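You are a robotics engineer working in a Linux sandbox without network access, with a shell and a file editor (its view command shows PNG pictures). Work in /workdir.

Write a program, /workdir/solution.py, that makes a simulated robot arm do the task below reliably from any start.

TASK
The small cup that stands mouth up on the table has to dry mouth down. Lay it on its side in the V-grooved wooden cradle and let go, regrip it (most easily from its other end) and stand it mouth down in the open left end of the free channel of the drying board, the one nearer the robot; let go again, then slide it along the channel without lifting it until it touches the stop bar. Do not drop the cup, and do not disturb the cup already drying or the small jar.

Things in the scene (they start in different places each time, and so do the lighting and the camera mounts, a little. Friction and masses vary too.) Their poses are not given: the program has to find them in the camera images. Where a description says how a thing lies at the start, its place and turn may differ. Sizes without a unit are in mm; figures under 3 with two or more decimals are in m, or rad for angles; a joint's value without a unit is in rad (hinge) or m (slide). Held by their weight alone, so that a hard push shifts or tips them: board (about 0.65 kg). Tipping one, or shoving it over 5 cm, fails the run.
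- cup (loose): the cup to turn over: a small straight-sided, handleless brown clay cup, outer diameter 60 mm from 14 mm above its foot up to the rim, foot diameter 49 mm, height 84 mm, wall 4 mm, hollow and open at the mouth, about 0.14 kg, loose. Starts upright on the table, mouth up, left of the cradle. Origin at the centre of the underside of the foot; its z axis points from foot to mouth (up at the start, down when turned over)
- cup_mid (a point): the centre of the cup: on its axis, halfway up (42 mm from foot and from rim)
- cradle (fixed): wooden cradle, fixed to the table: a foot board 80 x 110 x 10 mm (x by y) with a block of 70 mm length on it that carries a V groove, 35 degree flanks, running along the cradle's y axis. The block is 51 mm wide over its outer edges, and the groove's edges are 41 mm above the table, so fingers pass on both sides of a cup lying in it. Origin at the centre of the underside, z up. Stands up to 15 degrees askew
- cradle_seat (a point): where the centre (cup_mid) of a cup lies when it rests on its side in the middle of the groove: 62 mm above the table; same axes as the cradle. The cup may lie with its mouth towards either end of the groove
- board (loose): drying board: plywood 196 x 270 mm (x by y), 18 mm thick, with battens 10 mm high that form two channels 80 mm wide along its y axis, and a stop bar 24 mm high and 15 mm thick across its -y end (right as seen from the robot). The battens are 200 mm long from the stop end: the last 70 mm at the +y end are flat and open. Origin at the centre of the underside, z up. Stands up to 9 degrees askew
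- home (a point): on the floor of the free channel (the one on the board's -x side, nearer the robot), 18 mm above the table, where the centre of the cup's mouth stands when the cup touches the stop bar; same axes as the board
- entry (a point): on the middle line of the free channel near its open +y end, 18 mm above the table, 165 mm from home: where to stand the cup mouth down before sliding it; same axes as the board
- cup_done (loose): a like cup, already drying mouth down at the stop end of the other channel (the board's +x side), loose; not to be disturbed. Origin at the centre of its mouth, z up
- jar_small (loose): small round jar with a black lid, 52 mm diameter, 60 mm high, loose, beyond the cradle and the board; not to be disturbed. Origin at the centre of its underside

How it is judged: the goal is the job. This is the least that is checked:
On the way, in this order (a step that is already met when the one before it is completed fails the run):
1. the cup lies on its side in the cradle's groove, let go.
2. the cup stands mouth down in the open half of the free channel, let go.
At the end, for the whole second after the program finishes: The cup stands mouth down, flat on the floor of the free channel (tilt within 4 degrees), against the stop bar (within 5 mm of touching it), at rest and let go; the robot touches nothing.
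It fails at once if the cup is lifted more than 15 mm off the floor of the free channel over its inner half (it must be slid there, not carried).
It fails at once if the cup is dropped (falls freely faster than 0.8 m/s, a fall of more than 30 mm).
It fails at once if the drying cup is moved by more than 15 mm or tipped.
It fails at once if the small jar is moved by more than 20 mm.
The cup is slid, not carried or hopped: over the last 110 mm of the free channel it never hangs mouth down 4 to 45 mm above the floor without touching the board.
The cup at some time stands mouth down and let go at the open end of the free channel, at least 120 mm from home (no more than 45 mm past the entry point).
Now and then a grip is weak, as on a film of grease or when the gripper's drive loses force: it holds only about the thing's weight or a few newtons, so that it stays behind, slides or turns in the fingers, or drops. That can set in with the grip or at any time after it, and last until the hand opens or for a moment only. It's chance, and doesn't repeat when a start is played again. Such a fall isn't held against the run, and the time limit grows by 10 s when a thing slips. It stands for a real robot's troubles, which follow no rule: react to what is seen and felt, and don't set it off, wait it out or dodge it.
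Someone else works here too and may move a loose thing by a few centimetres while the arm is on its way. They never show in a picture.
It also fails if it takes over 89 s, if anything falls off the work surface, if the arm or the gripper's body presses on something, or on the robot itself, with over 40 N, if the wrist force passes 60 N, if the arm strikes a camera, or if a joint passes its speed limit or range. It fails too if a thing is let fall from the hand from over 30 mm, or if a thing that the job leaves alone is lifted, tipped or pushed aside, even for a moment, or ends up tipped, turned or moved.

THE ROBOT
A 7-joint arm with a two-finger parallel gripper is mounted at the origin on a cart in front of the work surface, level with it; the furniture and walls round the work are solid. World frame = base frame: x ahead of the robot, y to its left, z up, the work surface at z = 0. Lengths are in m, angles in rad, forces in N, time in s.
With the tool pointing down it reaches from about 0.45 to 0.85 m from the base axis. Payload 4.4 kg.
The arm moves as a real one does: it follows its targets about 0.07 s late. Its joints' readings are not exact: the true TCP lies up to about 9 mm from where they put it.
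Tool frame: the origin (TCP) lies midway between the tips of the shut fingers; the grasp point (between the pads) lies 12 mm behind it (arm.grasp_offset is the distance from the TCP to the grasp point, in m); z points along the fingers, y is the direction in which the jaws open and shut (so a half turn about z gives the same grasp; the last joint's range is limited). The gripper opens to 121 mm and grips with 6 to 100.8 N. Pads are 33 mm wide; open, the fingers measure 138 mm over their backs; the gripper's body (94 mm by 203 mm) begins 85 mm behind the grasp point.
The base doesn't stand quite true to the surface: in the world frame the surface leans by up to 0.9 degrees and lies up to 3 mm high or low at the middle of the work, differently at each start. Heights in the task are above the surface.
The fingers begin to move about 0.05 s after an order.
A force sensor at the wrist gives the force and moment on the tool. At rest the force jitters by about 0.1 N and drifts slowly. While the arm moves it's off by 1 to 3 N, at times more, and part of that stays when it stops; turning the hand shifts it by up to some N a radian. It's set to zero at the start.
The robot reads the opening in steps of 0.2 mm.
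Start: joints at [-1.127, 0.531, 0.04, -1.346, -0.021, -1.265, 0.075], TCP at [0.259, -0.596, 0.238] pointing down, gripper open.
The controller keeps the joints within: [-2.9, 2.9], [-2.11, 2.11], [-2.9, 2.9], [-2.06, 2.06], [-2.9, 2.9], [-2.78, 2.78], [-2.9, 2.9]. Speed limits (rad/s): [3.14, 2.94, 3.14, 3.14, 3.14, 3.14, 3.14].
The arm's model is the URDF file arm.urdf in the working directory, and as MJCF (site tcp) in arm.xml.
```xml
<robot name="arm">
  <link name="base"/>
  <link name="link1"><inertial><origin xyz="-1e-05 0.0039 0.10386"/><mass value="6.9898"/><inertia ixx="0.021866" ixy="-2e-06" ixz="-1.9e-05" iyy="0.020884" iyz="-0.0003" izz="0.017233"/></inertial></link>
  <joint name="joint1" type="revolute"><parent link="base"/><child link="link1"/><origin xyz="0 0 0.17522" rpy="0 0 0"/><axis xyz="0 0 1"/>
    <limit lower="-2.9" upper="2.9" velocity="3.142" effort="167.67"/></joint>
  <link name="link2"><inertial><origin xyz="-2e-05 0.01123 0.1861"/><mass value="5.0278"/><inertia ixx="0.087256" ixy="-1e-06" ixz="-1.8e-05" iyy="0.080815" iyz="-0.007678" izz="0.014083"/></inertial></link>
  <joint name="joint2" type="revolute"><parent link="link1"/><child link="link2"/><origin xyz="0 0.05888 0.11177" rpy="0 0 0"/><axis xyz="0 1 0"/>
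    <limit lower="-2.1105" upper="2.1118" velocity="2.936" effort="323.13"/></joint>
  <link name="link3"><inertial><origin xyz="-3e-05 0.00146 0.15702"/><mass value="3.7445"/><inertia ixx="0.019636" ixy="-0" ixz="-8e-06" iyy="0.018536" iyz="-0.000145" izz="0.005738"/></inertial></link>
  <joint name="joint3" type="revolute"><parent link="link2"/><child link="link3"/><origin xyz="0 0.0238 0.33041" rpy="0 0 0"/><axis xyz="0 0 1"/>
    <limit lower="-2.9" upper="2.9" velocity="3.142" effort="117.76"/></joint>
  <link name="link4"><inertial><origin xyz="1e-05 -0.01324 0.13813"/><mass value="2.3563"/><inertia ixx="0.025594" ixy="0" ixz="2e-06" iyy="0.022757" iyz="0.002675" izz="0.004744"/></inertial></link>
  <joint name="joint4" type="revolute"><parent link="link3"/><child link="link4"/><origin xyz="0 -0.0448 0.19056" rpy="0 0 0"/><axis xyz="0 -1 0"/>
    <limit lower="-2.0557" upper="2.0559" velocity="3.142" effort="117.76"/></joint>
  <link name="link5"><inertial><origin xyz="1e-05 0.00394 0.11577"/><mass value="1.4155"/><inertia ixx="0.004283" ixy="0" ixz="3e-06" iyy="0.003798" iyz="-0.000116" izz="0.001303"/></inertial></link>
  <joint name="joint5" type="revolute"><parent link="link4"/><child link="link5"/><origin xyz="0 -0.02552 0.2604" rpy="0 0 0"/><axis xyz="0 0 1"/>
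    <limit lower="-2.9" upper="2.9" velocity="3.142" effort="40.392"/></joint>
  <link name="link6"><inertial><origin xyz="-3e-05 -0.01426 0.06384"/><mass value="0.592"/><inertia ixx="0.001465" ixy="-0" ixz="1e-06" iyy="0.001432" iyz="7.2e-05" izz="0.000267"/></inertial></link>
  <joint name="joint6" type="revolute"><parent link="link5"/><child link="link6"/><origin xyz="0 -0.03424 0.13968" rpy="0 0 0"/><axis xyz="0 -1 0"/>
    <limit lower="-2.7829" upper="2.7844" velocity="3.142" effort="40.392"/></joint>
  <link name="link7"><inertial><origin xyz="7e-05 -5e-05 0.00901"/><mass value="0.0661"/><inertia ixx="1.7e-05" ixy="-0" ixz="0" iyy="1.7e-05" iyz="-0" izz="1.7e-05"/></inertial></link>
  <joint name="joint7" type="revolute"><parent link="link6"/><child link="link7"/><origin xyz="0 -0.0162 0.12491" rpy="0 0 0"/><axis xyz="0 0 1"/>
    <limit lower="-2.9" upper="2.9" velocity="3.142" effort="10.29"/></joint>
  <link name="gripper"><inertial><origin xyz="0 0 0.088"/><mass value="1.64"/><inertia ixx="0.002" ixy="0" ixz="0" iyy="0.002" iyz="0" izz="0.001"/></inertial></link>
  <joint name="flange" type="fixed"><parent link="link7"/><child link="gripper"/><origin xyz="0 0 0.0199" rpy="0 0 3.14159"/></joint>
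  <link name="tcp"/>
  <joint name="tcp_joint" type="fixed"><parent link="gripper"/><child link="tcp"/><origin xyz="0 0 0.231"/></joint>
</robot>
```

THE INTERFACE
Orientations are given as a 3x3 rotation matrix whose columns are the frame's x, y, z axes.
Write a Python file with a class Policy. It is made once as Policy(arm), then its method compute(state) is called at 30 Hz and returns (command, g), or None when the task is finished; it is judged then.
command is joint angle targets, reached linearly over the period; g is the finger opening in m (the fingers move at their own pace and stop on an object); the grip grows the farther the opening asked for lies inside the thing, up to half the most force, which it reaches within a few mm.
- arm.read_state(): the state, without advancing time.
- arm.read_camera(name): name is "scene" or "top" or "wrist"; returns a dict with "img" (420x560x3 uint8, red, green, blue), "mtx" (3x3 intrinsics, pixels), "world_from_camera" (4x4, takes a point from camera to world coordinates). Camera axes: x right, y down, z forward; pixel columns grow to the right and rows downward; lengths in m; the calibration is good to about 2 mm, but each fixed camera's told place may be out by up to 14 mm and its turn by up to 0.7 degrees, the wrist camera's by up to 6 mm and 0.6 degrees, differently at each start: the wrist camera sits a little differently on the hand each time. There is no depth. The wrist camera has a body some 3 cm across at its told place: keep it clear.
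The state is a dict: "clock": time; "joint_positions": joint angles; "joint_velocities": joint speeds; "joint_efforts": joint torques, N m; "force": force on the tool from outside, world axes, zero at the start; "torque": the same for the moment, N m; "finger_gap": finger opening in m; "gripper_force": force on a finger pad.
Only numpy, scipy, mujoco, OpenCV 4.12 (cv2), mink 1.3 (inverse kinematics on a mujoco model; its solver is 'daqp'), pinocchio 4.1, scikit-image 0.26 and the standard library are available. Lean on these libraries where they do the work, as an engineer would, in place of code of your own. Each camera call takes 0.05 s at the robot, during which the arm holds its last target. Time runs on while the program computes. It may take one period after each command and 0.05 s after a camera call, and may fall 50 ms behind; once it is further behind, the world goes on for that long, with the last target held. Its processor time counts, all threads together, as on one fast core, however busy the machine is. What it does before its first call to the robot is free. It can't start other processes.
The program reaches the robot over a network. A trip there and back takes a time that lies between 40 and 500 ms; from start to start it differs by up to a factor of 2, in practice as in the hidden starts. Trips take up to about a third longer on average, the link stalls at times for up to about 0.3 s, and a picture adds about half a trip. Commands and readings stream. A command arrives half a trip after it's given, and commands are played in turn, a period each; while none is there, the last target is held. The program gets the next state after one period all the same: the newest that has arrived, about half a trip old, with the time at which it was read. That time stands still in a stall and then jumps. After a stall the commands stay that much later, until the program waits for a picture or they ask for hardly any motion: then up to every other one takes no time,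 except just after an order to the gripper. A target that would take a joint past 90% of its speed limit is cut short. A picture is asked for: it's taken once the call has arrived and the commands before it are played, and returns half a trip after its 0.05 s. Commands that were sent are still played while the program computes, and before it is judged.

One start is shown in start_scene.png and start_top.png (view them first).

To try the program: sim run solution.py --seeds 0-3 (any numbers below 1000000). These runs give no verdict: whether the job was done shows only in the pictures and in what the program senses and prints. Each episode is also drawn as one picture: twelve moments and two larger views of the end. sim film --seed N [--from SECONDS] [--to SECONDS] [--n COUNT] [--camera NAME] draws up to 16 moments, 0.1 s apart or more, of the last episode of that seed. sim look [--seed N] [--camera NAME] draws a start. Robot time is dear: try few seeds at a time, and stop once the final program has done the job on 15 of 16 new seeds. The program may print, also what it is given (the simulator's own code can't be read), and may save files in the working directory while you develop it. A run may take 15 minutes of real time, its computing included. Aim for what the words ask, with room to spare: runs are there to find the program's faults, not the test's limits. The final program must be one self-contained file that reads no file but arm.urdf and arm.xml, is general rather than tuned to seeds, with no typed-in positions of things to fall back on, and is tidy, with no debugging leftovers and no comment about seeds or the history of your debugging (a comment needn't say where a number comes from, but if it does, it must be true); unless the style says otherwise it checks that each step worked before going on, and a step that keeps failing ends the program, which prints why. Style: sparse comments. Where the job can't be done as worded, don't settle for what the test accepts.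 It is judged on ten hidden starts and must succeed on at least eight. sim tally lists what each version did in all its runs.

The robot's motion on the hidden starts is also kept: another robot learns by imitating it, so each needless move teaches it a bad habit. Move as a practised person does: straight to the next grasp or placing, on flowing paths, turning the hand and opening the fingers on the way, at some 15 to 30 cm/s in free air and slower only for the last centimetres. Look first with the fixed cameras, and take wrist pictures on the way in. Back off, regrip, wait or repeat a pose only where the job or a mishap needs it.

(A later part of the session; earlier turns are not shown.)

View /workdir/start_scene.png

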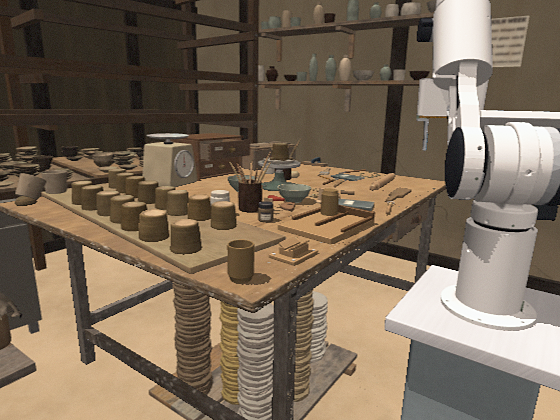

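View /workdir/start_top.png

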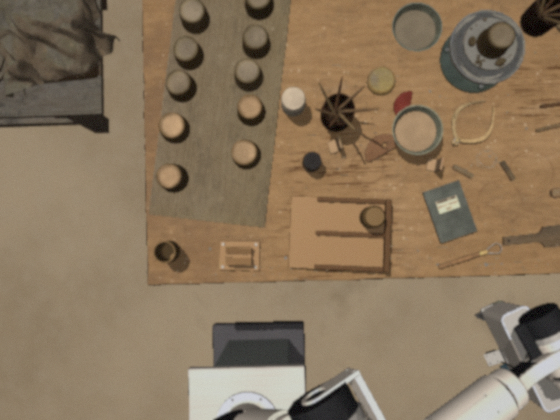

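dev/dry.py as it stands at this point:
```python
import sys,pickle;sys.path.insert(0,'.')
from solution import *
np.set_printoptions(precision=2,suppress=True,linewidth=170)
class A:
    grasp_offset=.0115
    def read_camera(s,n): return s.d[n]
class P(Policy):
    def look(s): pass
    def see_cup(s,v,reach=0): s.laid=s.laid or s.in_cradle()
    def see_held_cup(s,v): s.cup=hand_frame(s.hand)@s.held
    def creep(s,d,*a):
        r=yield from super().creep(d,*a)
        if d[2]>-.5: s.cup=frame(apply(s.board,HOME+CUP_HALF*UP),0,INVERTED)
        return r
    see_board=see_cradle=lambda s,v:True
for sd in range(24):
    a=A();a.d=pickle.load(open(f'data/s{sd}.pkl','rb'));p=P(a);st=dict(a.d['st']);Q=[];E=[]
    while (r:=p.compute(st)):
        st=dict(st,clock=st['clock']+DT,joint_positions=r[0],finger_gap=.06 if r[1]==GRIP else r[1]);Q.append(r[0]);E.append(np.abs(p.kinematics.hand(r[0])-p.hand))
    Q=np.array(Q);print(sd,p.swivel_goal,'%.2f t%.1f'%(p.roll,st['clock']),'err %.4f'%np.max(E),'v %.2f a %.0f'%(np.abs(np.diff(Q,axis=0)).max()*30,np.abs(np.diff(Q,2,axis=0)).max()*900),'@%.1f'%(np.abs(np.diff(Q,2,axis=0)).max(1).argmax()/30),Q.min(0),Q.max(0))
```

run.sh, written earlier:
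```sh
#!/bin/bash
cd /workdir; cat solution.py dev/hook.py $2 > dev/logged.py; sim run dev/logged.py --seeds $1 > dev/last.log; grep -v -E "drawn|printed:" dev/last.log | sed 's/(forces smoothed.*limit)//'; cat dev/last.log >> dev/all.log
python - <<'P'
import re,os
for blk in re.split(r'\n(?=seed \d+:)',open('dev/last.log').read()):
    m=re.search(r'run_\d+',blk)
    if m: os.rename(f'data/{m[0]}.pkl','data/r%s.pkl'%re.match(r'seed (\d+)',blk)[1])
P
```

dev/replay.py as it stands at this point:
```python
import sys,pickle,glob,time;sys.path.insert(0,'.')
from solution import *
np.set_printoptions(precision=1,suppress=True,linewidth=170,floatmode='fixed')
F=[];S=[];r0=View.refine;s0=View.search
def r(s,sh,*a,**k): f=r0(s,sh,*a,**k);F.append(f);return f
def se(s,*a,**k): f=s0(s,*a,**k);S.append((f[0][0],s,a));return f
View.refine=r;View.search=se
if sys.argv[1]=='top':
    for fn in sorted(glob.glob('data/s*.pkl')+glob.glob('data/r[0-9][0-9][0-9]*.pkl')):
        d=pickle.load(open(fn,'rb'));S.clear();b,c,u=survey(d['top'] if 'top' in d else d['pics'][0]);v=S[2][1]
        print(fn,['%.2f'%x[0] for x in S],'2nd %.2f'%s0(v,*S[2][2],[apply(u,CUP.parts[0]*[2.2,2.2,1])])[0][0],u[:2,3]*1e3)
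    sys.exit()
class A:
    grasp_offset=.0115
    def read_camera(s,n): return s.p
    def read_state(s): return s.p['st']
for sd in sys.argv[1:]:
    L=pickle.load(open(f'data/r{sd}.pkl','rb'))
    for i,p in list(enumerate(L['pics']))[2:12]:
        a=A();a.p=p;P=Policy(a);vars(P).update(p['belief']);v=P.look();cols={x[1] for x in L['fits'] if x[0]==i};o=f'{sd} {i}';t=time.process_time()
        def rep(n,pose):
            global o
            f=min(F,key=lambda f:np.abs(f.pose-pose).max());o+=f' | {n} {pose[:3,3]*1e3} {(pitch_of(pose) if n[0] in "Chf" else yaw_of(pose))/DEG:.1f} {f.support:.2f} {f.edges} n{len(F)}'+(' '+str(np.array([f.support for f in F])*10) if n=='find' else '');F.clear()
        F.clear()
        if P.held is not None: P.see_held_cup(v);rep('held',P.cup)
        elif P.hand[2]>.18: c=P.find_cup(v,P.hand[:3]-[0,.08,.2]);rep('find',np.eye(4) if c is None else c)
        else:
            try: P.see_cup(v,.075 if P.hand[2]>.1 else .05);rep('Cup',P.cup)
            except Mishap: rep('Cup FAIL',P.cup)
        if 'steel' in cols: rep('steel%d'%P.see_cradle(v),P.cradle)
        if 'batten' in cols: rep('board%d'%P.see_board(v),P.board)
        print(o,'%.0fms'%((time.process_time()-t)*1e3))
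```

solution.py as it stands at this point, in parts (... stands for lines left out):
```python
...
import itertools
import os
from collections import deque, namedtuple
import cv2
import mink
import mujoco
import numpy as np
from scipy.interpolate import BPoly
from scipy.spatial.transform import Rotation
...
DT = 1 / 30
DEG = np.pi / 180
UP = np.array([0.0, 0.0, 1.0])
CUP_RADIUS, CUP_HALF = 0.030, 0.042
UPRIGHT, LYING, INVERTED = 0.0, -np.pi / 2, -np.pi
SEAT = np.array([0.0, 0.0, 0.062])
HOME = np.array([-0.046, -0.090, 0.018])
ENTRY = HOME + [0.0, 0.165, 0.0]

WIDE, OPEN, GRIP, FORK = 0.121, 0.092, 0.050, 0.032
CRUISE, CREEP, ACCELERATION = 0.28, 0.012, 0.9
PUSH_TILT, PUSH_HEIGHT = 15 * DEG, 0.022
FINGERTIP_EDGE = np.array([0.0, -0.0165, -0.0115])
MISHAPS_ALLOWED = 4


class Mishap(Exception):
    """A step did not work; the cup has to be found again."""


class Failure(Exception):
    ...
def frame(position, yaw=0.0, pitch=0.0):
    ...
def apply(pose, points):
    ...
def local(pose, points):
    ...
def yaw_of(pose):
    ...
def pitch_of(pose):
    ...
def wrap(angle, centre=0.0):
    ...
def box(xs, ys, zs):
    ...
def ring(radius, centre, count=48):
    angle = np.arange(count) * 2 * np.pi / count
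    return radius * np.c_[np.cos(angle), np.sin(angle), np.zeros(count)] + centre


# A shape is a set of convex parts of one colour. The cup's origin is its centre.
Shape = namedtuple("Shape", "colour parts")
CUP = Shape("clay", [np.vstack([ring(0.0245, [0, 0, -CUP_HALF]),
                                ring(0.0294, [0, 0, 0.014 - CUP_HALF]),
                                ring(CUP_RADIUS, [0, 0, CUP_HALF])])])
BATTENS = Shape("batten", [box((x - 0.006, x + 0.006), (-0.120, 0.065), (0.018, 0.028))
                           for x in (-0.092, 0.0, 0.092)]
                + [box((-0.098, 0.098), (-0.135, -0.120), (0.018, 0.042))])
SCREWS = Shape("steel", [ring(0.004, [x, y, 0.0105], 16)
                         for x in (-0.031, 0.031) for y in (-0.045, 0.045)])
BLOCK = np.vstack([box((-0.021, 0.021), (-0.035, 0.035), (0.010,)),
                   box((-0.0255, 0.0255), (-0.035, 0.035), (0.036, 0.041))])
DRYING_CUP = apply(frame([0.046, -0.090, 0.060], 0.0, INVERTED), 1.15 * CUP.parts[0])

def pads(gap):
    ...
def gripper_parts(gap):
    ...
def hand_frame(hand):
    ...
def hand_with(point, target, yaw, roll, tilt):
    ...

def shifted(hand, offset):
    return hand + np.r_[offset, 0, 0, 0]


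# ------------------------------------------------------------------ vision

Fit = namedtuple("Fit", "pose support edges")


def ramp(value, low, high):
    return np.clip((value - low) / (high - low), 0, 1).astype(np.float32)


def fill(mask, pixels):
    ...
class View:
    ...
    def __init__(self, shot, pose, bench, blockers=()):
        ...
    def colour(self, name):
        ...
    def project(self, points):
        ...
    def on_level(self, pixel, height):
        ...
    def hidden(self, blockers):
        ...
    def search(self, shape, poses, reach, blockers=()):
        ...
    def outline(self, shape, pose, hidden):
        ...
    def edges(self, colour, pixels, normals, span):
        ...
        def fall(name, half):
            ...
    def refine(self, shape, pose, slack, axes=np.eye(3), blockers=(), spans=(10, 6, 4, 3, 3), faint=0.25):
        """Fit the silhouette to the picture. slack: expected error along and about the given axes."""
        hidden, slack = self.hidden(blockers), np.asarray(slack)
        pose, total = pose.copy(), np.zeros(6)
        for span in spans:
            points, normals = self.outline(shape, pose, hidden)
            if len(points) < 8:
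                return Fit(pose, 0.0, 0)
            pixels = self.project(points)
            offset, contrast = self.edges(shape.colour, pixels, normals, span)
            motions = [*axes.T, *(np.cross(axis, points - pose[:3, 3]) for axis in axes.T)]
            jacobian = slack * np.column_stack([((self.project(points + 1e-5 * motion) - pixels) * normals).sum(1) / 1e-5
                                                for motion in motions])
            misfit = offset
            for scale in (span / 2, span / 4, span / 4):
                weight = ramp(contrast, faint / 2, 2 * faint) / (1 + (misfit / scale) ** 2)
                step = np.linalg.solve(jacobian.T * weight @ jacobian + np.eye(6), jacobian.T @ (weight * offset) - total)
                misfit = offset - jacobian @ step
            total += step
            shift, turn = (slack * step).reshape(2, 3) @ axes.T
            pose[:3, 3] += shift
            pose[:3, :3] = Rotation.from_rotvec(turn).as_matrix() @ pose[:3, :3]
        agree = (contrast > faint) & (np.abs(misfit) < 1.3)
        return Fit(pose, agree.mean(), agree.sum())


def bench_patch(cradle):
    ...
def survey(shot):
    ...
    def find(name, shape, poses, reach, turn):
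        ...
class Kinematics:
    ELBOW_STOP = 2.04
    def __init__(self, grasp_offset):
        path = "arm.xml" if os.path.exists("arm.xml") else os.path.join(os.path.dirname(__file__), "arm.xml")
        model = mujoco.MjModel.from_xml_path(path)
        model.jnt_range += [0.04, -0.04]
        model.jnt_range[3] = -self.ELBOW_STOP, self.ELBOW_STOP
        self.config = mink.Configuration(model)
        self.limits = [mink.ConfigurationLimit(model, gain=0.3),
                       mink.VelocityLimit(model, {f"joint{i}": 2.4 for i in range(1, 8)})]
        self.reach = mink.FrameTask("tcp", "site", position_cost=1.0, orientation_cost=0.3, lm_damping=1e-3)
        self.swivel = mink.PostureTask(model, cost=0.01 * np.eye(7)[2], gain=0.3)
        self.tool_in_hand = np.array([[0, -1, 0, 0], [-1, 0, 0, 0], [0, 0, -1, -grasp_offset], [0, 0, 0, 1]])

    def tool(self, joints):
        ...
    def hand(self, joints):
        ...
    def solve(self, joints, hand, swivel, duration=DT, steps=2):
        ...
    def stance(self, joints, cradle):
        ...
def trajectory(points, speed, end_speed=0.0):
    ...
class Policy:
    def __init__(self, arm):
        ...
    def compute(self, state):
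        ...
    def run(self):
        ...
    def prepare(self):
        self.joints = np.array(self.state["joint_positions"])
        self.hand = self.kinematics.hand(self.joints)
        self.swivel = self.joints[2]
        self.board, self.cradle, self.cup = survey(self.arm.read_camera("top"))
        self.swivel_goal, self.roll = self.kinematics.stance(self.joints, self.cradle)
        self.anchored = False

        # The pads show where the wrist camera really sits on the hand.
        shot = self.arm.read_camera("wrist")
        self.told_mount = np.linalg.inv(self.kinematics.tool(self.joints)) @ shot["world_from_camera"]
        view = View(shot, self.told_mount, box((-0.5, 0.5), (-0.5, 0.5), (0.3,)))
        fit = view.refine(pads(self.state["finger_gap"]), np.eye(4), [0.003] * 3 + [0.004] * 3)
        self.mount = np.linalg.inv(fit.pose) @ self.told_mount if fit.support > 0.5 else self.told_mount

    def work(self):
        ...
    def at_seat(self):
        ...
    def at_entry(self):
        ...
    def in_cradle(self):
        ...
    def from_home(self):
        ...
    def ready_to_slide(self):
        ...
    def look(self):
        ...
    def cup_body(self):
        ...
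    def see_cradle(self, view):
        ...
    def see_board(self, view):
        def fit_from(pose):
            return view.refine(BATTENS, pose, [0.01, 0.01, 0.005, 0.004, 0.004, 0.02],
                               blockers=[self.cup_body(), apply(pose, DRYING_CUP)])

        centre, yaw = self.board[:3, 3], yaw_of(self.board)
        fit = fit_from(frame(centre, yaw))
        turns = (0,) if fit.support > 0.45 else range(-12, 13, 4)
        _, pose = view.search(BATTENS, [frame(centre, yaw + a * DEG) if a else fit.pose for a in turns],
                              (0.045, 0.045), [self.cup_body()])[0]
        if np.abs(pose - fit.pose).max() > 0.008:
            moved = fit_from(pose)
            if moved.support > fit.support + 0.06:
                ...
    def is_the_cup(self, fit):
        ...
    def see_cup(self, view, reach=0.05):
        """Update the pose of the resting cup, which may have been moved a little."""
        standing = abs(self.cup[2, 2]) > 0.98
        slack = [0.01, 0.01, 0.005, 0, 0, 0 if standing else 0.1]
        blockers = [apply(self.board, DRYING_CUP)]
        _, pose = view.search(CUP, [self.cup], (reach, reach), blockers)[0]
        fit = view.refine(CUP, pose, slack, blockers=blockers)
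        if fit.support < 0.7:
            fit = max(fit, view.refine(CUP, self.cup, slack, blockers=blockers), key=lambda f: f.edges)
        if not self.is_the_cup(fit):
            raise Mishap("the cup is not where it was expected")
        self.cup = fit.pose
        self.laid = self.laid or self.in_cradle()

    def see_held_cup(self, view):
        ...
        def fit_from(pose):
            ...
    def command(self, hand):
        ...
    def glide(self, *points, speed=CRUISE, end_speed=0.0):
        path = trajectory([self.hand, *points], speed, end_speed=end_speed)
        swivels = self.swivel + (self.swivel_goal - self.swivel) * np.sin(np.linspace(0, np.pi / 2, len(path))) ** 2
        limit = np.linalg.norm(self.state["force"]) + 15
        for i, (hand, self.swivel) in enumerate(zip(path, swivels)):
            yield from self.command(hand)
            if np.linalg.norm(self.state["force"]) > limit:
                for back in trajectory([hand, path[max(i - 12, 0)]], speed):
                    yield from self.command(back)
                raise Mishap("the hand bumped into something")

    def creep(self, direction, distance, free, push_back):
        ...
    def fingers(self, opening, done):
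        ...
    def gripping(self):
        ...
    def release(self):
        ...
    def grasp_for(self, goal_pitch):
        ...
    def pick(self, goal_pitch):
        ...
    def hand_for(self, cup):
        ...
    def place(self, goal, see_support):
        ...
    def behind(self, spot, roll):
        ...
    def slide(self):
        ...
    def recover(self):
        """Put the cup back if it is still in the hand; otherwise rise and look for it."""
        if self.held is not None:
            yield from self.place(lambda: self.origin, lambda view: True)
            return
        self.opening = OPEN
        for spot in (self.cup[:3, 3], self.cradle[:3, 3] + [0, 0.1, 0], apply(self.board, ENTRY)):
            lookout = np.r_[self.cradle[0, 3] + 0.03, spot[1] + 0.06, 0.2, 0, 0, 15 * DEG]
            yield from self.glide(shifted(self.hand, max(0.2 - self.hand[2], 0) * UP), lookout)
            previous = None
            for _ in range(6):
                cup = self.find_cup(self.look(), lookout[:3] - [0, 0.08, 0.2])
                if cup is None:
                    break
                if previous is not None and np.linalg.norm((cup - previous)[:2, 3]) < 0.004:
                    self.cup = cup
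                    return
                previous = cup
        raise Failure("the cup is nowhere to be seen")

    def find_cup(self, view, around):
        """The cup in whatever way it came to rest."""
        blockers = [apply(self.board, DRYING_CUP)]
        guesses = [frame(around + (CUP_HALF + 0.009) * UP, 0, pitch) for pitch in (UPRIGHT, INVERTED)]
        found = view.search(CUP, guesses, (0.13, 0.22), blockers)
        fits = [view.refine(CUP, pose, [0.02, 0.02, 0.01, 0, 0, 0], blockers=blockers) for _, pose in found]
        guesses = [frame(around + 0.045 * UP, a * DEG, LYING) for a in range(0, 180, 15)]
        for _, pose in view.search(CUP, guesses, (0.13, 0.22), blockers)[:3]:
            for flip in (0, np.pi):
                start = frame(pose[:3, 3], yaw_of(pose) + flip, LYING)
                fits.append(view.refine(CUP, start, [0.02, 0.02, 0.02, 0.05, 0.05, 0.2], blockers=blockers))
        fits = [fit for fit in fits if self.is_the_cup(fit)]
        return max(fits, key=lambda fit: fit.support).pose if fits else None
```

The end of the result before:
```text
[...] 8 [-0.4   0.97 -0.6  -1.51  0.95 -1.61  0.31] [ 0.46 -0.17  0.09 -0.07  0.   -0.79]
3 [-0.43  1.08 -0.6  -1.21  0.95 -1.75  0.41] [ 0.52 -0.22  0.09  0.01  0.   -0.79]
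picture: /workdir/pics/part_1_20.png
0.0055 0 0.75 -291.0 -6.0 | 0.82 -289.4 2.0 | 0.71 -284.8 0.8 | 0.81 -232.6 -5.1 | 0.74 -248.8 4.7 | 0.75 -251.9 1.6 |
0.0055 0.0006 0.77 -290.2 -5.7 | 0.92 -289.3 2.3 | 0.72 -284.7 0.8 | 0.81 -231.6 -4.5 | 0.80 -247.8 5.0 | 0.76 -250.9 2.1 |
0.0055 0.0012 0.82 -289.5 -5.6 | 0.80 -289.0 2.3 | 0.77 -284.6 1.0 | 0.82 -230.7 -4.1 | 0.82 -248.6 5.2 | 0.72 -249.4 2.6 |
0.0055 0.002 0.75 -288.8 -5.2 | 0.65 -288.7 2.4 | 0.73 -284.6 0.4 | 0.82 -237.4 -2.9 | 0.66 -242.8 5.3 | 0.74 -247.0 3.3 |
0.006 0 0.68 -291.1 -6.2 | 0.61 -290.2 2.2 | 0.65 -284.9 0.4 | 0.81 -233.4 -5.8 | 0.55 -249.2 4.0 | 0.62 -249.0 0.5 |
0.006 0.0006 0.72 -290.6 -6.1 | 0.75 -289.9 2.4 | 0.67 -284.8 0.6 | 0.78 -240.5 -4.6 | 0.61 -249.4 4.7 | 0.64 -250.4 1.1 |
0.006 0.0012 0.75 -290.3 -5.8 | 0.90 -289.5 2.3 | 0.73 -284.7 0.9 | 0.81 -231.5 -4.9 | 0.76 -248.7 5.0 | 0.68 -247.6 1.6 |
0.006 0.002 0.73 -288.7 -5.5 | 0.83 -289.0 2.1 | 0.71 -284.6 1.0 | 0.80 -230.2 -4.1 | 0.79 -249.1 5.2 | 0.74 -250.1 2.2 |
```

```bash
cd /workdir; python - <<'E'
s=open('solution.py').read()
def rep(a,b):
    global s
    assert a in s,a
    s=s.replace(a,b)
rep('''        model.jnt_range[3] = -self.ELBOW_STOP, self.ELBOW_STOP
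''','''        model.jnt_range[3] = -self.ELBOW_STOP, -0.2
        model.jnt_range[5] = -2.1, 2.1  # keeps the hand off the forearm
''')
rep('''        swivels = self.swivel + (self.swivel_goal - self.swivel) * np.sin(np.linspace(0, np.pi / 2, len(path))) ** 2
''','''        stretch = np.linalg.norm(apply(hand_frame(points[-1]), WRIST)[:2])
        if stretch > 0.83:
            raise Failure("the cup is out of reach")
        swivel = max(self.full_swivel, np.interp(stretch, [0.55, 0.85], [-1.15, 0.0]))
        swivels = self.swivel + (swivel - self.swivel) * np.sin(np.linspace(0, np.pi / 2, len(path))) ** 2
''')
rep("self.swivel_goal","self.full_swivel")
rep("MISHAPS_ALLOWED = 4","WRIST = 0.364 * UP\nMISHAPS_ALLOWED = 4")
rep('''BATTENS = Shape("batten", [box((x - 0.006, x + 0.006), (-0.120, 0.065), (0.018, 0.028))
                           for x in (-0.092, 0.0, 0.092)]
                + [box((-0.098, 0.098), (-0.135, -0.120), (0.018, 0.042))])''','''BATTENS = Shape("batten", [bevelled((x - 0.006, x + 0.006), (-0.125, 0.065), (0.018, 0.028))
                           for x in (-0.092, 0.0, 0.092)]
                + [bevelled((-0.098, 0.098), (-0.135, -0.120), (0.018, 0.042))])''')
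rep('''def ring(''','''def bevelled(*ranges):
    inset = np.add(ranges, [0.0012, -0.0012])
    return np.vstack([box(*inset[:i], ranges[i], *inset[i + 1:]) for i in range(3)])


def ring(''')
rep('''[0.01, 0.01, 0.005, 0.004, 0.004, 0.02],
''','''[0.01, 0.01, 0.005, 0.004, 0.004, 0.02], spans=(24, 16, 8, 4, 3),
''')
rep("fit.support + 0.06","fit.support + 0.04")
rep('''            lookout = np.r_[self.cradle[0, 3] + 0.03, spot[1] + 0.06, 0.2, 0, 0, 15 * DEG]
            yield from self.glide(shifted(self.hand, max(0.2 - self.hand[2], 0) * UP), lookout)''','''            around = np.array([self.cradle[0, 3] + 0.04, spot[1], 0.0])
            lookout = np.r_[around + [0, 0.12, 0.18], 0, 0, 35 * DEG]
            yield from self.glide(shifted(self.hand, max(0.2 - self.hand[2], 0) * UP), lookout)''')
rep("lookout[:3] - [0, 0.08, 0.2]","around")
a=s.index("        blockers = [apply(self.board, DRYING_CUP)]\n        guesses")
s=s[:a]+'''        def resting(pose, height):
            on_board = all(np.abs(local(self.board, pose[:3, 3])[:2]) < [0.098, 0.135])
            return view.on_level(view.project(pose[:3, 3]), height + on_board * HOME[2])

        def candidates(guesses):
            return [pose for score, pose in view.search(CUP, guesses, (0.13, 0.18), blockers)[:3] if score > 0.15]

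        blockers = [apply(self.board, DRYING_CUP)]
        fits = []
        for pose in candidates([frame(around + CUP_HALF * UP, 0, pitch) for pitch in (UPRIGHT, INVERTED)]):
            pose[:3, 3] = resting(pose, CUP_HALF)
            fits.append(view.refine(CUP, pose, [0.02, 0.02, 0.006, 0.02, 0.02, 0], blockers=blockers))
        for pose in candidates([frame(around + 0.045 * UP, a * DEG, LYING) for a in range(0, 180, 15)]):
            for flip in (0, np.pi):
                start = frame(pose[:3, 3], yaw_of(pose) + flip, LYING)
                fits.append(view.refine(CUP, start, [0.02, 0.02, 0.02, 0.05, 0.05, 0.2], blockers=blockers))
        fits = [fit for fit in fits if self.is_the_cup(fit) and fit.support > 0.62 and fit.pose[2, 3] > 0.018]
        return min(fits, key=lambda fit: fit.misfit).pose if fits else None
'''
rep('"pose support edges"','"pose support edges misfit"')
rep("Fit(pose, 0.0, 0)","Fit(pose, 0.0, 0, np.inf)")
rep("Fit(pose, agree.mean(), agree.sum())","Fit(pose, agree.mean(), agree.sum(), np.where(agree, np.abs(misfit), 1.5).mean())")
open('solution.py','w').write(s)
E
sed -i 's/P.hand\[2\]>.18/P.hand[2]>.175/; s/P.hand\[:3\]-\[0,.08,.2\]/P.hand[:3]*[1,1,0]-[0,.12,0]/' dev/replay.py
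python dev/replay.py 3 8 15 | grep -E "board|find"; python dev/dry.py | grep -v done | awk 'NR%3==0'; dev/run.sh 15,16,20,23
```

```text
3 5 | Cup [464.7   0.2  57.8] -90.0 0.99 80 n1 | board1 [ 567.7 -289.5   -5.6] 0.6 0.79 84 n2 41ms
3 6 | held [ 520.0 -218.6   81.7] -179.9 1.00 55 n1 | board1 [ 569.8 -289.0    2.3] 0.4 0.92 143 n1 38ms
3 7 | Cup [ 521.6 -216.4   58.7] -180.0 0.98 163 n1 | board1 [ 569.8 -284.6    0.8] 0.5 0.71 80 n2 45ms
3 9 | find [ 526.9 -372.7   56.1] -179.9 0.98 86 n8 [8.9 9.8 6.8 4.5 6.8 5.0 6.7 5.5] 71ms
3 10 | find [ 526.8 -372.8   56.5] -179.6 0.92 79 n8 [8.2 9.2 6.0 5.2 6.0 4.6 4.9 4.8] 71ms
3 11 | Cup [ 524.1 -374.9   59.7] -180.0 1.00 170 n1 | board1 [ 569.9 -284.7    2.4] 0.4 0.85 62 n1 38ms
8 5 | Cup [469.6  30.1  62.1] -90.0 0.99 81 n2 | board1 [ 499.4 -231.3   -4.8] -4.2 0.79 93 n1 37ms
8 6 | held [ 456.7 -166.2   82.7] -180.0 0.91 51 n1 | board1 [ 502.5 -235.4    5.1] -4.0 0.91 143 n1 47ms
8 7 | Cup [ 460.2 -171.1   63.0] -180.0 0.97 162 n1 | board1 [ 502.1 -230.7    1.6] -4.0 0.85 104 n1 40ms
8 8 | Cup [ 449.6 -319.8   63.0] -180.0 0.93 142 n1 | board1 [ 502.2 -233.1    3.6] -3.8 0.94 66 n1 37ms
15 3 | find [419.5 169.0  55.8] -181.5 0.99 89 n8 [9.8 9.9 3.7 3.4 3.0 2.5 3.8 2.4] 78ms
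seed 15: stopped at 21.51 s: the program stopped with an error, or used up its computing time (21.51 s, 0.06 s of it while the program computed)
  peaks : {'wrist_N': 17.26, 'joint_speed': 0.64}
    Traceback (most recent call last):
      File "/workdir/dev/logged.py", line 775, in compute
        print(n,'stance',s.swivel_goal,round(s.roll,2),'from_home',(s.from_home()*1e3).round(1),'q4min %.3f'%min(x[2][3] for x in _LOG['st']))
                         ^^^^^^^^^^^^^
    AttributeError: 'Policy' object has no attribute 'swivel_goal'
    creep t=10.0 True 3.7 mm
    creep t=16.2 True 5.6 mm
    creep t=20.8 True 3.3 mm
    done: the cup stands mouth down at the stop bar
seed 16: stopped at 21.67 s: the program stopped with an error, or used up its computing time (21.67 s, 0.15 s of it while the program computed)
  peaks : {'wrist_N': 18.16, 'joint_speed': 0.57}; upsets: ['cup was moved 20 mm at 3.1 s']
    Traceback (most recent call last):
      File "/workdir/dev/logged.py", line 775, in compute
        print(n,'stance',s.swivel_goal,round(s.roll,2),'from_home',(s.from_home()*1e3).round(1),'q4min %.3f'%min(x[2][3] for x in _LOG['st']))
                         ^^^^^^^^^^^^^
    AttributeError: 'Policy' object has no attribute 'swivel_goal'
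    creep t=9.8 True 4.4 mm
    creep t=16.2 True 4.2 mm
    creep t=20.9 True 5.5 mm
    done: the cup stands mouth down at the stop bar
seed 20: stopped at 21.30 s: the program stopped with an error, or used up its computing time (21.3 s, 0.08 s of it while the program computed)
  peaks : {'wrist_N': 12.77, 'joint_speed': 0.6}; upsets: ['cup was moved 26 mm at 3.2 s']
    Traceback (most recent call last):
      File "/workdir/dev/logged.py", line 775, in compute
        print(n,'stance',s.swivel_goal,round(s.roll,2),'from_home',(s.from_home()*1e3).round(1),'q4min %.3f'%min(x[2][3] for x in _LOG['st']))
                         ^^^^^^^^^^^^^
    AttributeError: 'Policy' object has no attribute 'swivel_goal'
    creep t=9.8 True 3.2 mm
    creep t=15.9 True 4.4 mm
    creep t=20.6 True 3.0 mm
    done: the cup stands mouth down at the stop bar
seed 23: stopped at 22.12 s: the program stopped with an error, or used up its computing time (22.12 s, 0.07 s of it while the program computed)
  peaks : {'wrist_N': 13.68, 'joint_speed': 0.61}; upsets: ['cup was moved 27 mm at 3.2 s']
    Traceback (most recent call last):
      File "/workdir/dev/logged.py", line 775, in compute
        print(n,'stance',s.swivel_goal,round(s.roll,2),'from_home',(s.from_home()*1e3).round(1),'q4min %.3f'%min(x[2][3] for x in _LOG['st']))
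                         ^^^^^^^^^^^^^
    AttributeError: 'Policy' object has no attribute 'swivel_goal'
    creep t=9.9 True 4.8 mm
    creep t=16.4 True 4.8 mm
    creep t=21.3 True 5.4 mm
    done: the cup stands mouth down at the stop bar
4 run
Traceback (most recent call last):
  File "/workdir/dev/replay.py", line 26, in <module>
    elif P.hand[2]>.175: c=P.find_cup(v,P.hand[:3]*[1,1,0]-[0,.12,0]);rep('find',np.eye(4) if c is None else c)
                                                                      ~~~^^^^^^^^^^^^^^^^^^^^^^^^^^^^^^^^^^^^^^
  File "/workdir/dev/replay.py", line 23, in rep
    f=min(F,key=lambda f:np.abs(f.pose-pose).max());o+=f' | {n} {pose[:3,3]*1e3} {(pitch_of(pose) if n[0] in "Chf" else yaw_of(pose))/DEG:.1f} {f.support:.2f} {f.edges} n{len(F)}'+(' '+str(np.array([f.support for f in F])*10) if n=='find' else '');F.clear()
ValueError: min() iterable argument is empty
Traceback (most recent call last):
  File "/workdir/dev/dry.py", line 20, in <module>
    Q=np.array(Q);print(sd,p.swivel_goal,'%.2f t%.1f'%(p.roll,st['clock']),'err %.4f'%np.max(E),'v %.2f a %.0f'%(np.abs(np.diff(Q,axis=0)).max()*30,np.abs(np.diff(Q,2,axis=0)).max()*900),'@%.1f'%(np.abs(np.diff(Q,2,axis=0)).max(1).argmax()/30),Q.min(0),Q.max(0))
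                           ^^^^^^^^^^^^^
AttributeError: 'P' object has no attribute 'swivel_goal'
```

```bash
cd /workdir; sed -i 's/swivel_goal/full_swivel/' dev/hook.py dev/dry.py; sed -i 's/np.abs(f.pose-pose).max());/np.abs(f.pose-pose).max(),default=Fit(pose,0,0,9));/' dev/replay.py; python dev/dry.py | grep -v done | awk 'NR%3==0'; dev/run.sh 100-105; python dev/replay.py 100 101 102 103 104 105
```

```text
2 -0.6 0.00 t19.8 err 0.0004 v 1.85 a 8 @16.0 [-1.13  0.27 -0.68 -2.   -0.45 -1.6   0.08] [ 1.17  1.09  0.04 -1.35  1.3  -0.59  2.3 ]
5 -0.8 0.00 t19.6 err 0.0003 v 1.92 a 6 @15.9 [-1.13  0.29 -0.87 -1.97 -0.38 -1.73  0.08] [ 1.2   1.19  0.04 -1.35  1.28 -0.61  2.12]
8 -0.6 0.00 t19.6 err 0.0003 v 1.92 a 9 @15.9 [-1.13  0.28 -0.68 -1.98 -0.45 -1.6   0.08] [ 1.13  1.08  0.04 -1.35  1.16 -0.53  2.28]
11 -0.6 0.00 t19.6 err 0.0003 v 1.99 a 6 @9.9 [-1.13  0.27 -0.68 -2.04 -0.5  -1.73  0.08] [ 1.16  1.1   0.04 -1.19  1.14 -0.58  2.31]
14 -0.8 0.00 t19.9 err 0.0003 v 1.87 a 7 @10.4 [-1.13  0.25 -0.86 -2.02 -0.43 -1.73  0.08] [ 1.29  1.2   0.04 -1.35  1.16 -0.64  2.26]
17 -0.9 0.10 t19.8 err 0.0003 v 1.86 a 4 @6.6 [-1.13  0.25 -0.94 -2.04 -0.41 -1.76  0.07] [ 1.35  1.25  0.04 -1.35  1.22 -0.69  2.18]
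20 -1.0 0.17 t20.0 err 0.0003 v 1.83 a 5 @11.2 [-1.13  0.28 -1.01 -1.99 -0.43 -1.81  0.03] [ 1.16  1.21  0.04 -1.23  1.07 -0.54  2.26]
23 -0.6 0.00 t20.0 err 0.0003 v 1.92 a 8 @16.3 [-1.13  0.26 -0.68 -1.98 -0.45 -1.65  0.08] [ 1.16  1.12  0.04 -1.33  1.23 -0.57  2.33]
seed 100: ran (22.13 s, 0.07 s of it while the program computed)
  peaks : {'wrist_N': 11.3, 'joint_speed': 0.57}
    creep t=9.2 True 4.1 mm
    creep t=15.4 True 4.8 mm
    creep t=20.1 True 3.6 mm
    done: the cup stands mouth down at the stop bar
    run_499050 stance -0.8 0 from_home [-1.9  0.5  1.1] q4min -1.990
seed 101: ran (23.25 s, 0.07 s of it while the program computed)
  peaks : {'wrist_N': 17.43, 'joint_speed': 0.64}
    creep t=9.6 True 4.1 mm
    creep t=16.5 True 5.4 mm
    creep t=21.2 True 5.2 mm
    done: the cup stands mouth down at the stop bar
    run_169465 stance -0.6 0 from_home [ 0.4 -0.   0.1] q4min -1.980
seed 102: ran (22.67 s, 0.08 s of it while the program computed)
  peaks : {'wrist_N': 11.04, 'joint_speed': 0.64}; upsets: ['cup was moved 26 mm at 3.2 s']
    creep t=9.6 True 3.4 mm
    creep t=15.7 True 4.8 mm
    creep t=20.6 True 7.5 mm
    done: the cup stands mouth down at the stop bar
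    run_411742 stance -0.6 0 from_home [ 0.  -1.6 -0.6] q4min -2.004
seed 103: ran (22.54 s, 0.07 s of it while the program computed)
  peaks : {'wrist_N': 13.21, 'joint_speed': 0.69}; upsets: ['cup was moved 18 mm at 2.9 s']
    creep t=9.3 True 3.6 mm
    creep t=15.3 True 4.0 mm
    creep t=20.5 False 11.0 mm
    done: the cup stands mouth down at the stop bar
    run_862104 stance -0.6 0 from_home [-1.6  0.1 -0. ] q4min -2.021
seed 104: ran (22.92 s, 0.06 s of it while the program computed)
  peaks : {'wrist_N': 13.08, 'joint_speed': 0.52}
    creep t=9.4 True 4.9 mm
    creep t=15.6 True 4.7 mm
    creep t=20.8 True 6.0 mm
    done: the cup stands mouth down at the stop bar
    run_361671 stance -0.9 0.1 from_home [-0.1 -0.5  1.1] q4min -2.016
seed 105: ran (22.57 s, 0.05 s of it while the program computed)
  peaks : {'wrist_N': 13.52, 'joint_speed': 0.67}; upsets: ['cup was moved 29 mm at 3.2 s']
    creep t=9.2 True 3.7 mm
    creep t=15.7 True 4.4 mm
    creep t=20.5 True 5.1 mm
    done: the cup stands mouth down at the stop bar
    run_703718 stance -0.6 0 from_home [2.3 0.4 0.5] q4min -2.007
6 run
100 2 | Cup [467.9 152.6  40.6] 0.0 0.82 81 n1 | steel1 [475.6  30.4  -1.8] 12.5 1.00 18 n1 14ms
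100 3 | Cup [467.9 152.1  40.9] 0.0 0.87 116 n1 9ms
100 4 | held [474.5  31.2  88.6] -89.9 1.00 89 n1 | steel1 [479.2  27.4   3.9] 12.7 1.00 33 n1 12ms
100 5 | Cup [477.4  26.7  61.6] -90.0 0.84 71 n1 | board1 [ 536.5 -267.2   -4.4] -2.9 0.66 67 n2 30ms
100 6 | held [ 493.2 -191.2   84.3] -180.0 0.95 52 n1 | board1 [ 539.5 -269.1    4.6] -3.5 0.81 124 n1 31ms
100 7 | Cup [ 497.5 -189.8   62.7] -180.0 0.99 162 n1 | board1 [ 538.6 -266.6    2.3] -3.6 0.74 85 n1 27ms
100 8 | Cup [ 486.5 -354.4   64.9] -180.0 0.94 141 n1 | board1 [ 539.4 -267.7    3.9] -3.2 0.79 55 n1 27ms
101 2 | Cup [494.9 139.7  36.8] 0.0 0.95 104 n1 | steel1 [443.3   8.6  -4.3] -3.6 1.00 23 n1 18ms
101 3 | Cup [495.0 138.1  35.9] 0.0 0.93 124 n1 13ms
101 4 | held [442.0   9.6  86.0] -90.0 0.97 89 n1 | steel1 [445.9   2.5  -0.6] -2.4 0.97 34 n1 16ms
101 5 | Cup [441.7   1.5  56.3] -90.0 0.97 83 n1 | board1 [ 551.5 -316.5   -4.9] 3.0 0.74 65 n1 23ms
101 6 | Cup [441.8   1.7  56.5] -90.0 0.98 82 n1 | board1 [ 551.5 -317.5   -4.7] 3.3 0.76 68 n1 24ms
101 7 | held [ 499.7 -245.9   83.1] -180.0 0.98 57 n1 | board1 [ 553.6 -317.0    4.7] 3.8 0.76 119 n1 31ms
101 8 | Cup [ 501.0 -243.8   60.7] -180.0 0.99 163 n1 | board1 [ 553.7 -312.7    1.9] 3.8 0.73 83 n1 28ms
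101 9 | Cup [ 513.1 -406.5   63.2] -180.0 0.94 141 n1 | board1 [ 553.2 -313.8    3.2] 3.5 0.82 58 n1 27ms
102 2 | Cup [475.8 205.5  45.3] 0.0 0.98 99 n1 | steel1 [456.2 -32.0  -3.5] 2.4 1.00 24 n1 18ms
102 3 | Cup [475.9 203.6  42.8] 0.0 0.97 111 n1 12ms
102 4 | held [455.0 -31.7  84.3] -90.0 0.97 76 n1 | steel1 [459.3 -35.6   2.5] 3.1 1.00 32 n1 15ms
102 5 | Cup [456.5 -33.3  59.0] -90.0 0.99 73 n1 | board1 [ 547.7 -313.1   -7.1] -2.6 0.85 91 n1 24ms
102 6 | held [ 505.4 -235.9   81.5] -180.0 1.00 54 n1 | board1 [ 551.0 -318.2    1.6] -2.6 0.79 120 n1 31ms
102 7 | Cup [ 507.1 -241.3   60.4] -180.0 0.99 160 n1 | board1 [ 550.5 -314.7   -0.1] -2.2 0.83 89 n1 28ms
102 8 | Cup [ 500.9 -406.8   59.8] -180.0 0.99 144 n1 | board1 [ 550.2 -316.9    0.6] -2.1 0.83 54 n1 26ms
103 2 | Cup [480.9  84.0  38.0] 0.0 0.89 91 n1 | steel1 [458.7 -14.1  -3.7] 5.2 1.00 14 n1 18ms
103 3 | Cup [480.9  82.1  37.5] 0.0 0.84 110 n1 13ms
103 4 | held [457.7 -13.6  87.3] -90.0 0.94 82 n1 | steel1 [461.9 -20.3   0.5] 5.6 1.00 35 n1 16ms
103 5 | Cup [458.8 -19.7  58.5] -90.0 0.90 74 n1 | board1 [ 526.0 -265.7   -4.5] 4.5 0.66 75 n1 26ms
103 6 | held [ 472.9 -197.8   83.9] -180.0 0.95 53 n1 | board1 [ 528.2 -265.7    1.3] 4.3 0.85 131 n1 31ms
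103 7 | Cup [ 475.5 -192.4   59.0] -180.0 0.99 162 n1 | board1 [ 527.8 -262.8   -0.2] 4.2 0.66 75 n2 37ms
103 8 | Cup [ 488.1 -362.4   60.8] -180.0 0.95 139 n1 | board1 [ 527.9 -268.7    1.0] 4.9 0.87 59 n1 25ms
104 2 | Cup [454.0 159.6  44.6] 0.0 0.93 103 n1 | steel1 [443.9 -43.2  -2.0] -2.4 1.00 23 n1 13ms
104 3 | Cup [454.7 157.5  42.7] 0.0 0.83 109 n1 9ms
104 4 | held [442.9 -44.1  88.4] -89.9 0.97 90 n1 | steel1 [447.4 -46.7   3.7] -2.1 1.00 32 n1 13ms
104 5 | Cup [445.1 -46.1  60.0] -90.0 0.89 73 n2 | board1 [ 529.0 -315.6   -6.3] 1.0 0.75 83 n1 25ms
104 6 | held [ 479.9 -242.9   81.0] -180.0 0.98 53 n1 | board1 [ 531.0 -318.6    3.4] 0.8 0.85 132 n1 26ms
104 7 | Cup [ 483.7 -243.4   62.4] -180.0 0.99 163 n1 | board1 [ 530.7 -316.4    0.2] 0.9 0.81 90 n2 34ms
104 8 | Cup [ 486.4 -410.9   62.4] -180.0 0.96 144 n1 | board1 [ 530.3 -319.3    1.4] 1.4 0.93 65 n1 21ms
105 2 | Cup [462.6 171.6  45.4] 0.0 0.93 103 n1 | steel1 [451.0  -7.5  -0.5] 1.5 1.00 23 n1 14ms
105 3 | Cup [462.7 170.4  44.5] 0.0 0.97 121 n1 8ms
105 4 | held [450.1  -6.6  89.4] -89.9 1.00 85 n1 | steel1 [454.2  -9.2   7.3] 2.0 1.00 32 n1 12ms
105 5 | Cup [451.1  -8.4  65.8] -90.0 0.96 75 n2 | board1 [ 533.6 -272.7    0.4] 4.6 0.68 76 n1 25ms
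105 6 | held [ 481.2 -203.0   88.7] -180.0 1.00 57 n1 | board1 [ 535.1 -271.0    8.5] 4.4 0.88 137 n1 26ms
105 7 | Cup [ 482.9 -197.3   66.0] -180.0 0.99 164 n1 | board1 [ 535.1 -267.3    6.5] 4.7 0.77 86 n2 33ms
105 8 | Cup [ 498.0 -362.8   67.5] -180.0 0.99 149 n1 | board1 [ 534.0 -269.8    7.2] 4.8 0.86 60 n1 22ms
```

```bash
cd /workdir; cat > dev/push.py <<'E'
import sys,pickle;sys.path.insert(0,'.')
from solution import *
np.set_printoptions(precision=1,suppress=True,linewidth=250,floatmode='fixed',sign=' ')
K=Kinematics(.0115)
for sd in sys.argv[1:]:
    L=pickle.load(open(f'data/r{sd}.pkl','rb'));B=L['pics'][-1]['belief']['board'];a=-B[:3,1];R=[]
    for st,h,q,g in L['st'][-55:-6]:
        tip=local(B,apply(hand_frame(K.hand(st['joint_positions'])),FINGERTIP_EDGE))
        R.append([-(tip[1]-.0254-HOME[1])*1e3,-st['force']@a,st['force'][2],st['gripper_force']])
    R=np.array(R);R=R[R[:,0]>-9.9];print(sd,'free %.1f'%(-L['pics'][-2]['st']['force']@a));print(R.T)
E
python dev/push.py 100 101 102 103 104 105
```

```text
100 free -0.3
[[-6.3 -4.2 -3.1 -2.3 -2.3 -2.3 -2.4 -2.3 -2.3 -2.0 -1.7 -1.2 -0.8 -0.3  0.3  0.8  1.1  1.4  1.8  2.2  2.6  2.2  1.5  1.0  0.6  0.1 -0.9 -2.7]
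 [-0.6 -0.6 -0.5  0.2  0.7  0.8  0.5  0.6  0.9  0.7  0.9  0.6  0.6  0.5  0.5  0.8  2.4  2.8  2.8  2.7 -0.2 -0.3  0.6  0.4 -0.2 -0.5 -1.3 -1.0]
 [ 0.9  0.6  0.5  0.5  0.8  0.4  0.3  0.4  0.2 -0.0  0.0 -0.1  0.1  0.1  0.2 -0.3 -0.3  0.5  0.6  0.1 -0.4  0.1  0.4  0.1  0.1  0.1 -0.2 -0.8]
 [ 0.3  0.3  0.3  0.3  0.3  0.1  0.2  0.2  0.2  0.2  0.2  0.2  0.2  0.2  0.2  0.2  1.1  1.4  1.4  1.3  0.9  0.1  0.0  0.0  0.0  0.0  0.0  0.0]]
101 free -0.2
[[-7.9 -5.4 -4.1 -2.9 -2.7 -2.6 -2.6 -2.6 -2.5 -2.2 -1.7 -1.4 -0.9 -0.6  0.2  0.5  1.0  1.5  2.0  2.5  2.7  2.8  3.6  4.0  4.0  3.6  3.1  2.6  2.3  1.5  0.3 -1.2]
 [-0.2 -0.5 -0.3 -0.1 -0.2  0.2  0.4  0.6  0.6  0.3  0.3  0.4  0.4  0.1  0.3 -0.0  0.0  0.2  0.4  1.5  2.3  2.4  2.0  1.5 -0.5  0.2  0.1 -0.0 -0.4 -1.0 -1.2 -1.2]
 [-0.1 -0.0 -0.0  0.2  0.4  0.3 -0.1 -0.1 -0.3 -0.3 -0.4 -0.2 -0.2 -0.3 -0.3 -0.5 -0.4 -0.6 -0.3 -0.6  0.1  0.3  0.1  0.2  0.0 -0.1 -0.1 -0.5 -0.3 -0.6 -0.4 -0.6]
 [ 0.2  0.2  0.2  0.2  0.2  0.2  0.2  0.1  0.1  0.1  0.1  0.1  0.1  0.1  0.1  0.1  0.1  0.1  0.1  0.6  0.8  0.8  0.8  0.8  0.3  0.0  0.0  0.0  0.0  0.0  0.0  0.0]]
102 free 0.3
[[-7.8 -4.8 -3.3 -2.7 -2.4 -2.5 -2.5 -2.5 -2.4 -2.1 -1.8 -1.6 -1.0 -0.5 -0.1  0.6  1.1  1.6  2.0  2.0  2.0  2.0  4.0  4.2  4.2  4.4  4.6  4.8  4.9  5.2  5.6  6.0  6.5  6.7  6.1  5.3  4.6  4.0  2.5  0.4]
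 [-0.4 -0.6 -0.7 -0.2  0.4  0.4  0.4  0.5  0.4  0.6  0.8  0.4  0.5  0.5  0.3  0.3  0.4  0.6  0.5  0.5  0.5  0.5  0.2  0.5  0.6  0.8  0.4  1.3  2.2  2.2  2.1  2.0  1.9 -0.3  0.2  0.3 -0.1 -0.6 -1.4 -1.0]
 [ 0.5  0.5  0.4  0.0  0.2  0.2 -0.1 -0.1 -0.1 -0.1 -0.4 -0.4 -0.3 -0.4 -0.3 -0.6 -0.3 -0.3 -0.4 -0.4 -0.4 -0.4 -0.3 -0.4 -0.5 -0.5 -0.3 -0.3 -0.0  0.1 -0.2 -0.5 -0.4 -0.5 -0.1 -0.1 -0.3 -0.4 -0.6 -1.0]
 [ 0.2  0.2  0.2  0.2  0.2  0.2  0.1  0.1  0.2  0.2  0.2  0.2  0.2  0.2  0.2  0.2  0.2  0.2  0.2  0.2  0.2  0.2  0.2  0.2  0.2  0.2  0.2  0.5  0.8  0.7  0.7  0.7  0.7  0.3  0.0  0.0  0.0  0.0  0.0  0.0]]
103 free 0.2
[[-7.7 -5.7 -3.6 -2.4 -1.9 -1.8 -1.9 -1.9 -1.8 -1.6 -1.3 -0.9 -0.6 -0.1  0.2  0.7  1.0  1.5  1.8  2.3  2.8  3.3  3.6  4.1  4.5  5.0  5.3  5.7  6.4  6.8  7.1  7.5  7.8  7.9  8.0  8.0  8.0  8.0  8.0  7.2]
 [-0.6 -1.0 -1.2 -1.0 -0.3  0.2  0.3  0.4  0.3  0.4  0.3  0.4  0.2  0.5  0.3  0.4  1.4  1.7  1.7  1.5  1.8  1.6  1.7  1.5  1.4  1.8  1.6  1.7  1.6  1.5  1.6  1.4  1.3  1.5  1.6  1.6  1.6  1.4  0.9 -1.1]
 [ 0.5  0.2  0.6  0.4  0.2  0.1 -0.1 -0.2 -0.4 -0.2 -0.2 -0.1 -0.1 -0.2 -0.2 -0.1  0.3  0.7  0.6  0.3  0.5  0.5  0.5  0.5  0.4  0.4  0.5  0.7  0.5  0.7  0.8  0.8  0.6  0.8  0.8  0.8  0.7  0.8  0.5 -0.2]
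 [ 0.1  0.1  0.1  0.1  0.1  0.1  0.0  0.1  0.1  0.1  0.1  0.1  0.1  0.1  0.1  0.1  0.7  0.7  0.7  0.7  0.7  0.8  0.8  0.8  0.8  0.8  0.8  0.8  0.8  0.8  0.8  0.8  0.7  0.8  0.8  0.8  0.8  0.8  0.6  0.0]]
104 free -0.1
[[-9.3 -6.4 -4.8 -3.0 -2.4 -2.2 -2.1 -2.1 -2.1 -1.9 -1.7 -1.4 -0.9 -0.5 -0.0  0.4  0.8  1.4  1.9  2.4  2.8  3.1  3.4  3.7  4.1  4.7  5.1  5.6  6.0  6.3  5.6  4.7  3.8  2.6]
 [-0.6 -0.6 -0.8 -1.0 -0.2  0.0 -0.1  0.5  0.6  0.4  0.7  0.5  0.4  0.4  0.2  0.4  0.4  0.4  0.3  0.3  0.2  0.7  2.1  2.0  1.9  2.1  1.9  1.6  2.0 -1.1 -0.6  0.2  0.3 -0.5]
 [-0.1 -0.2 -0.3  0.1 -0.0  0.5  0.2 -0.0  0.2 -0.0 -0.0 -0.1 -0.3 -0.2  0.0 -0.2 -0.0 -0.1 -0.2 -0.2 -0.2 -0.2 -0.0 -0.0  0.0 -0.3 -0.2 -0.2 -0.2 -0.4 -0.1  0.1  0.0  0.0]
 [ 0.1  0.1  0.1  0.1  0.2  0.2  0.1  0.1  0.1  0.2  0.1  0.1  0.1  0.1  0.1  0.1  0.1  0.1  0.1  0.1  0.1  0.4  0.7  0.7  0.7  0.7  0.7  0.7  0.7  0.4  0.0  0.0  0.0  0.0]]
105 free 0.2
[[-8.7 -5.5 -3.8 -3.0 -2.7 -2.7 -2.7 -2.7 -2.7 -2.1 -1.7 -1.3 -0.9 -0.5  0.0  0.5  1.0  1.4  2.0  2.3  2.6  3.0  3.2  3.9  4.4  4.5  4.0  3.0  2.7  2.1  1.4  0.5]
 [ 0.3 -0.1 -0.4 -0.2  0.3  0.9  0.8  0.8  0.8  0.8  0.5  0.6  0.5  0.5  0.4  0.1  0.4  0.5  0.5  1.2  2.6  2.7  2.6  2.0  2.1 -0.5 -0.4  0.5  0.4 -0.5 -0.9 -1.2]
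 [ 0.5 -0.1  0.0  0.1  0.1  0.1  0.1  0.1  0.1 -0.3 -0.6 -0.7 -0.5 -0.2 -0.3 -0.5 -0.4 -0.4 -0.3 -0.2 -0.1  0.1  0.1 -0.2 -0.4 -0.5 -0.1 -0.4 -0.7 -0.2 -0.6 -0.6]
 [ 0.2  0.2  0.2  0.2  0.3  0.2  0.2  0.2  0.2  0.2  0.2  0.2  0.2  0.2  0.2  0.2  0.2  0.2  0.2  0.7  1.1  1.0  1.0  1.0  1.0  0.5  0.0  0.0  0.0  0.0  0.0  0.0]]
```

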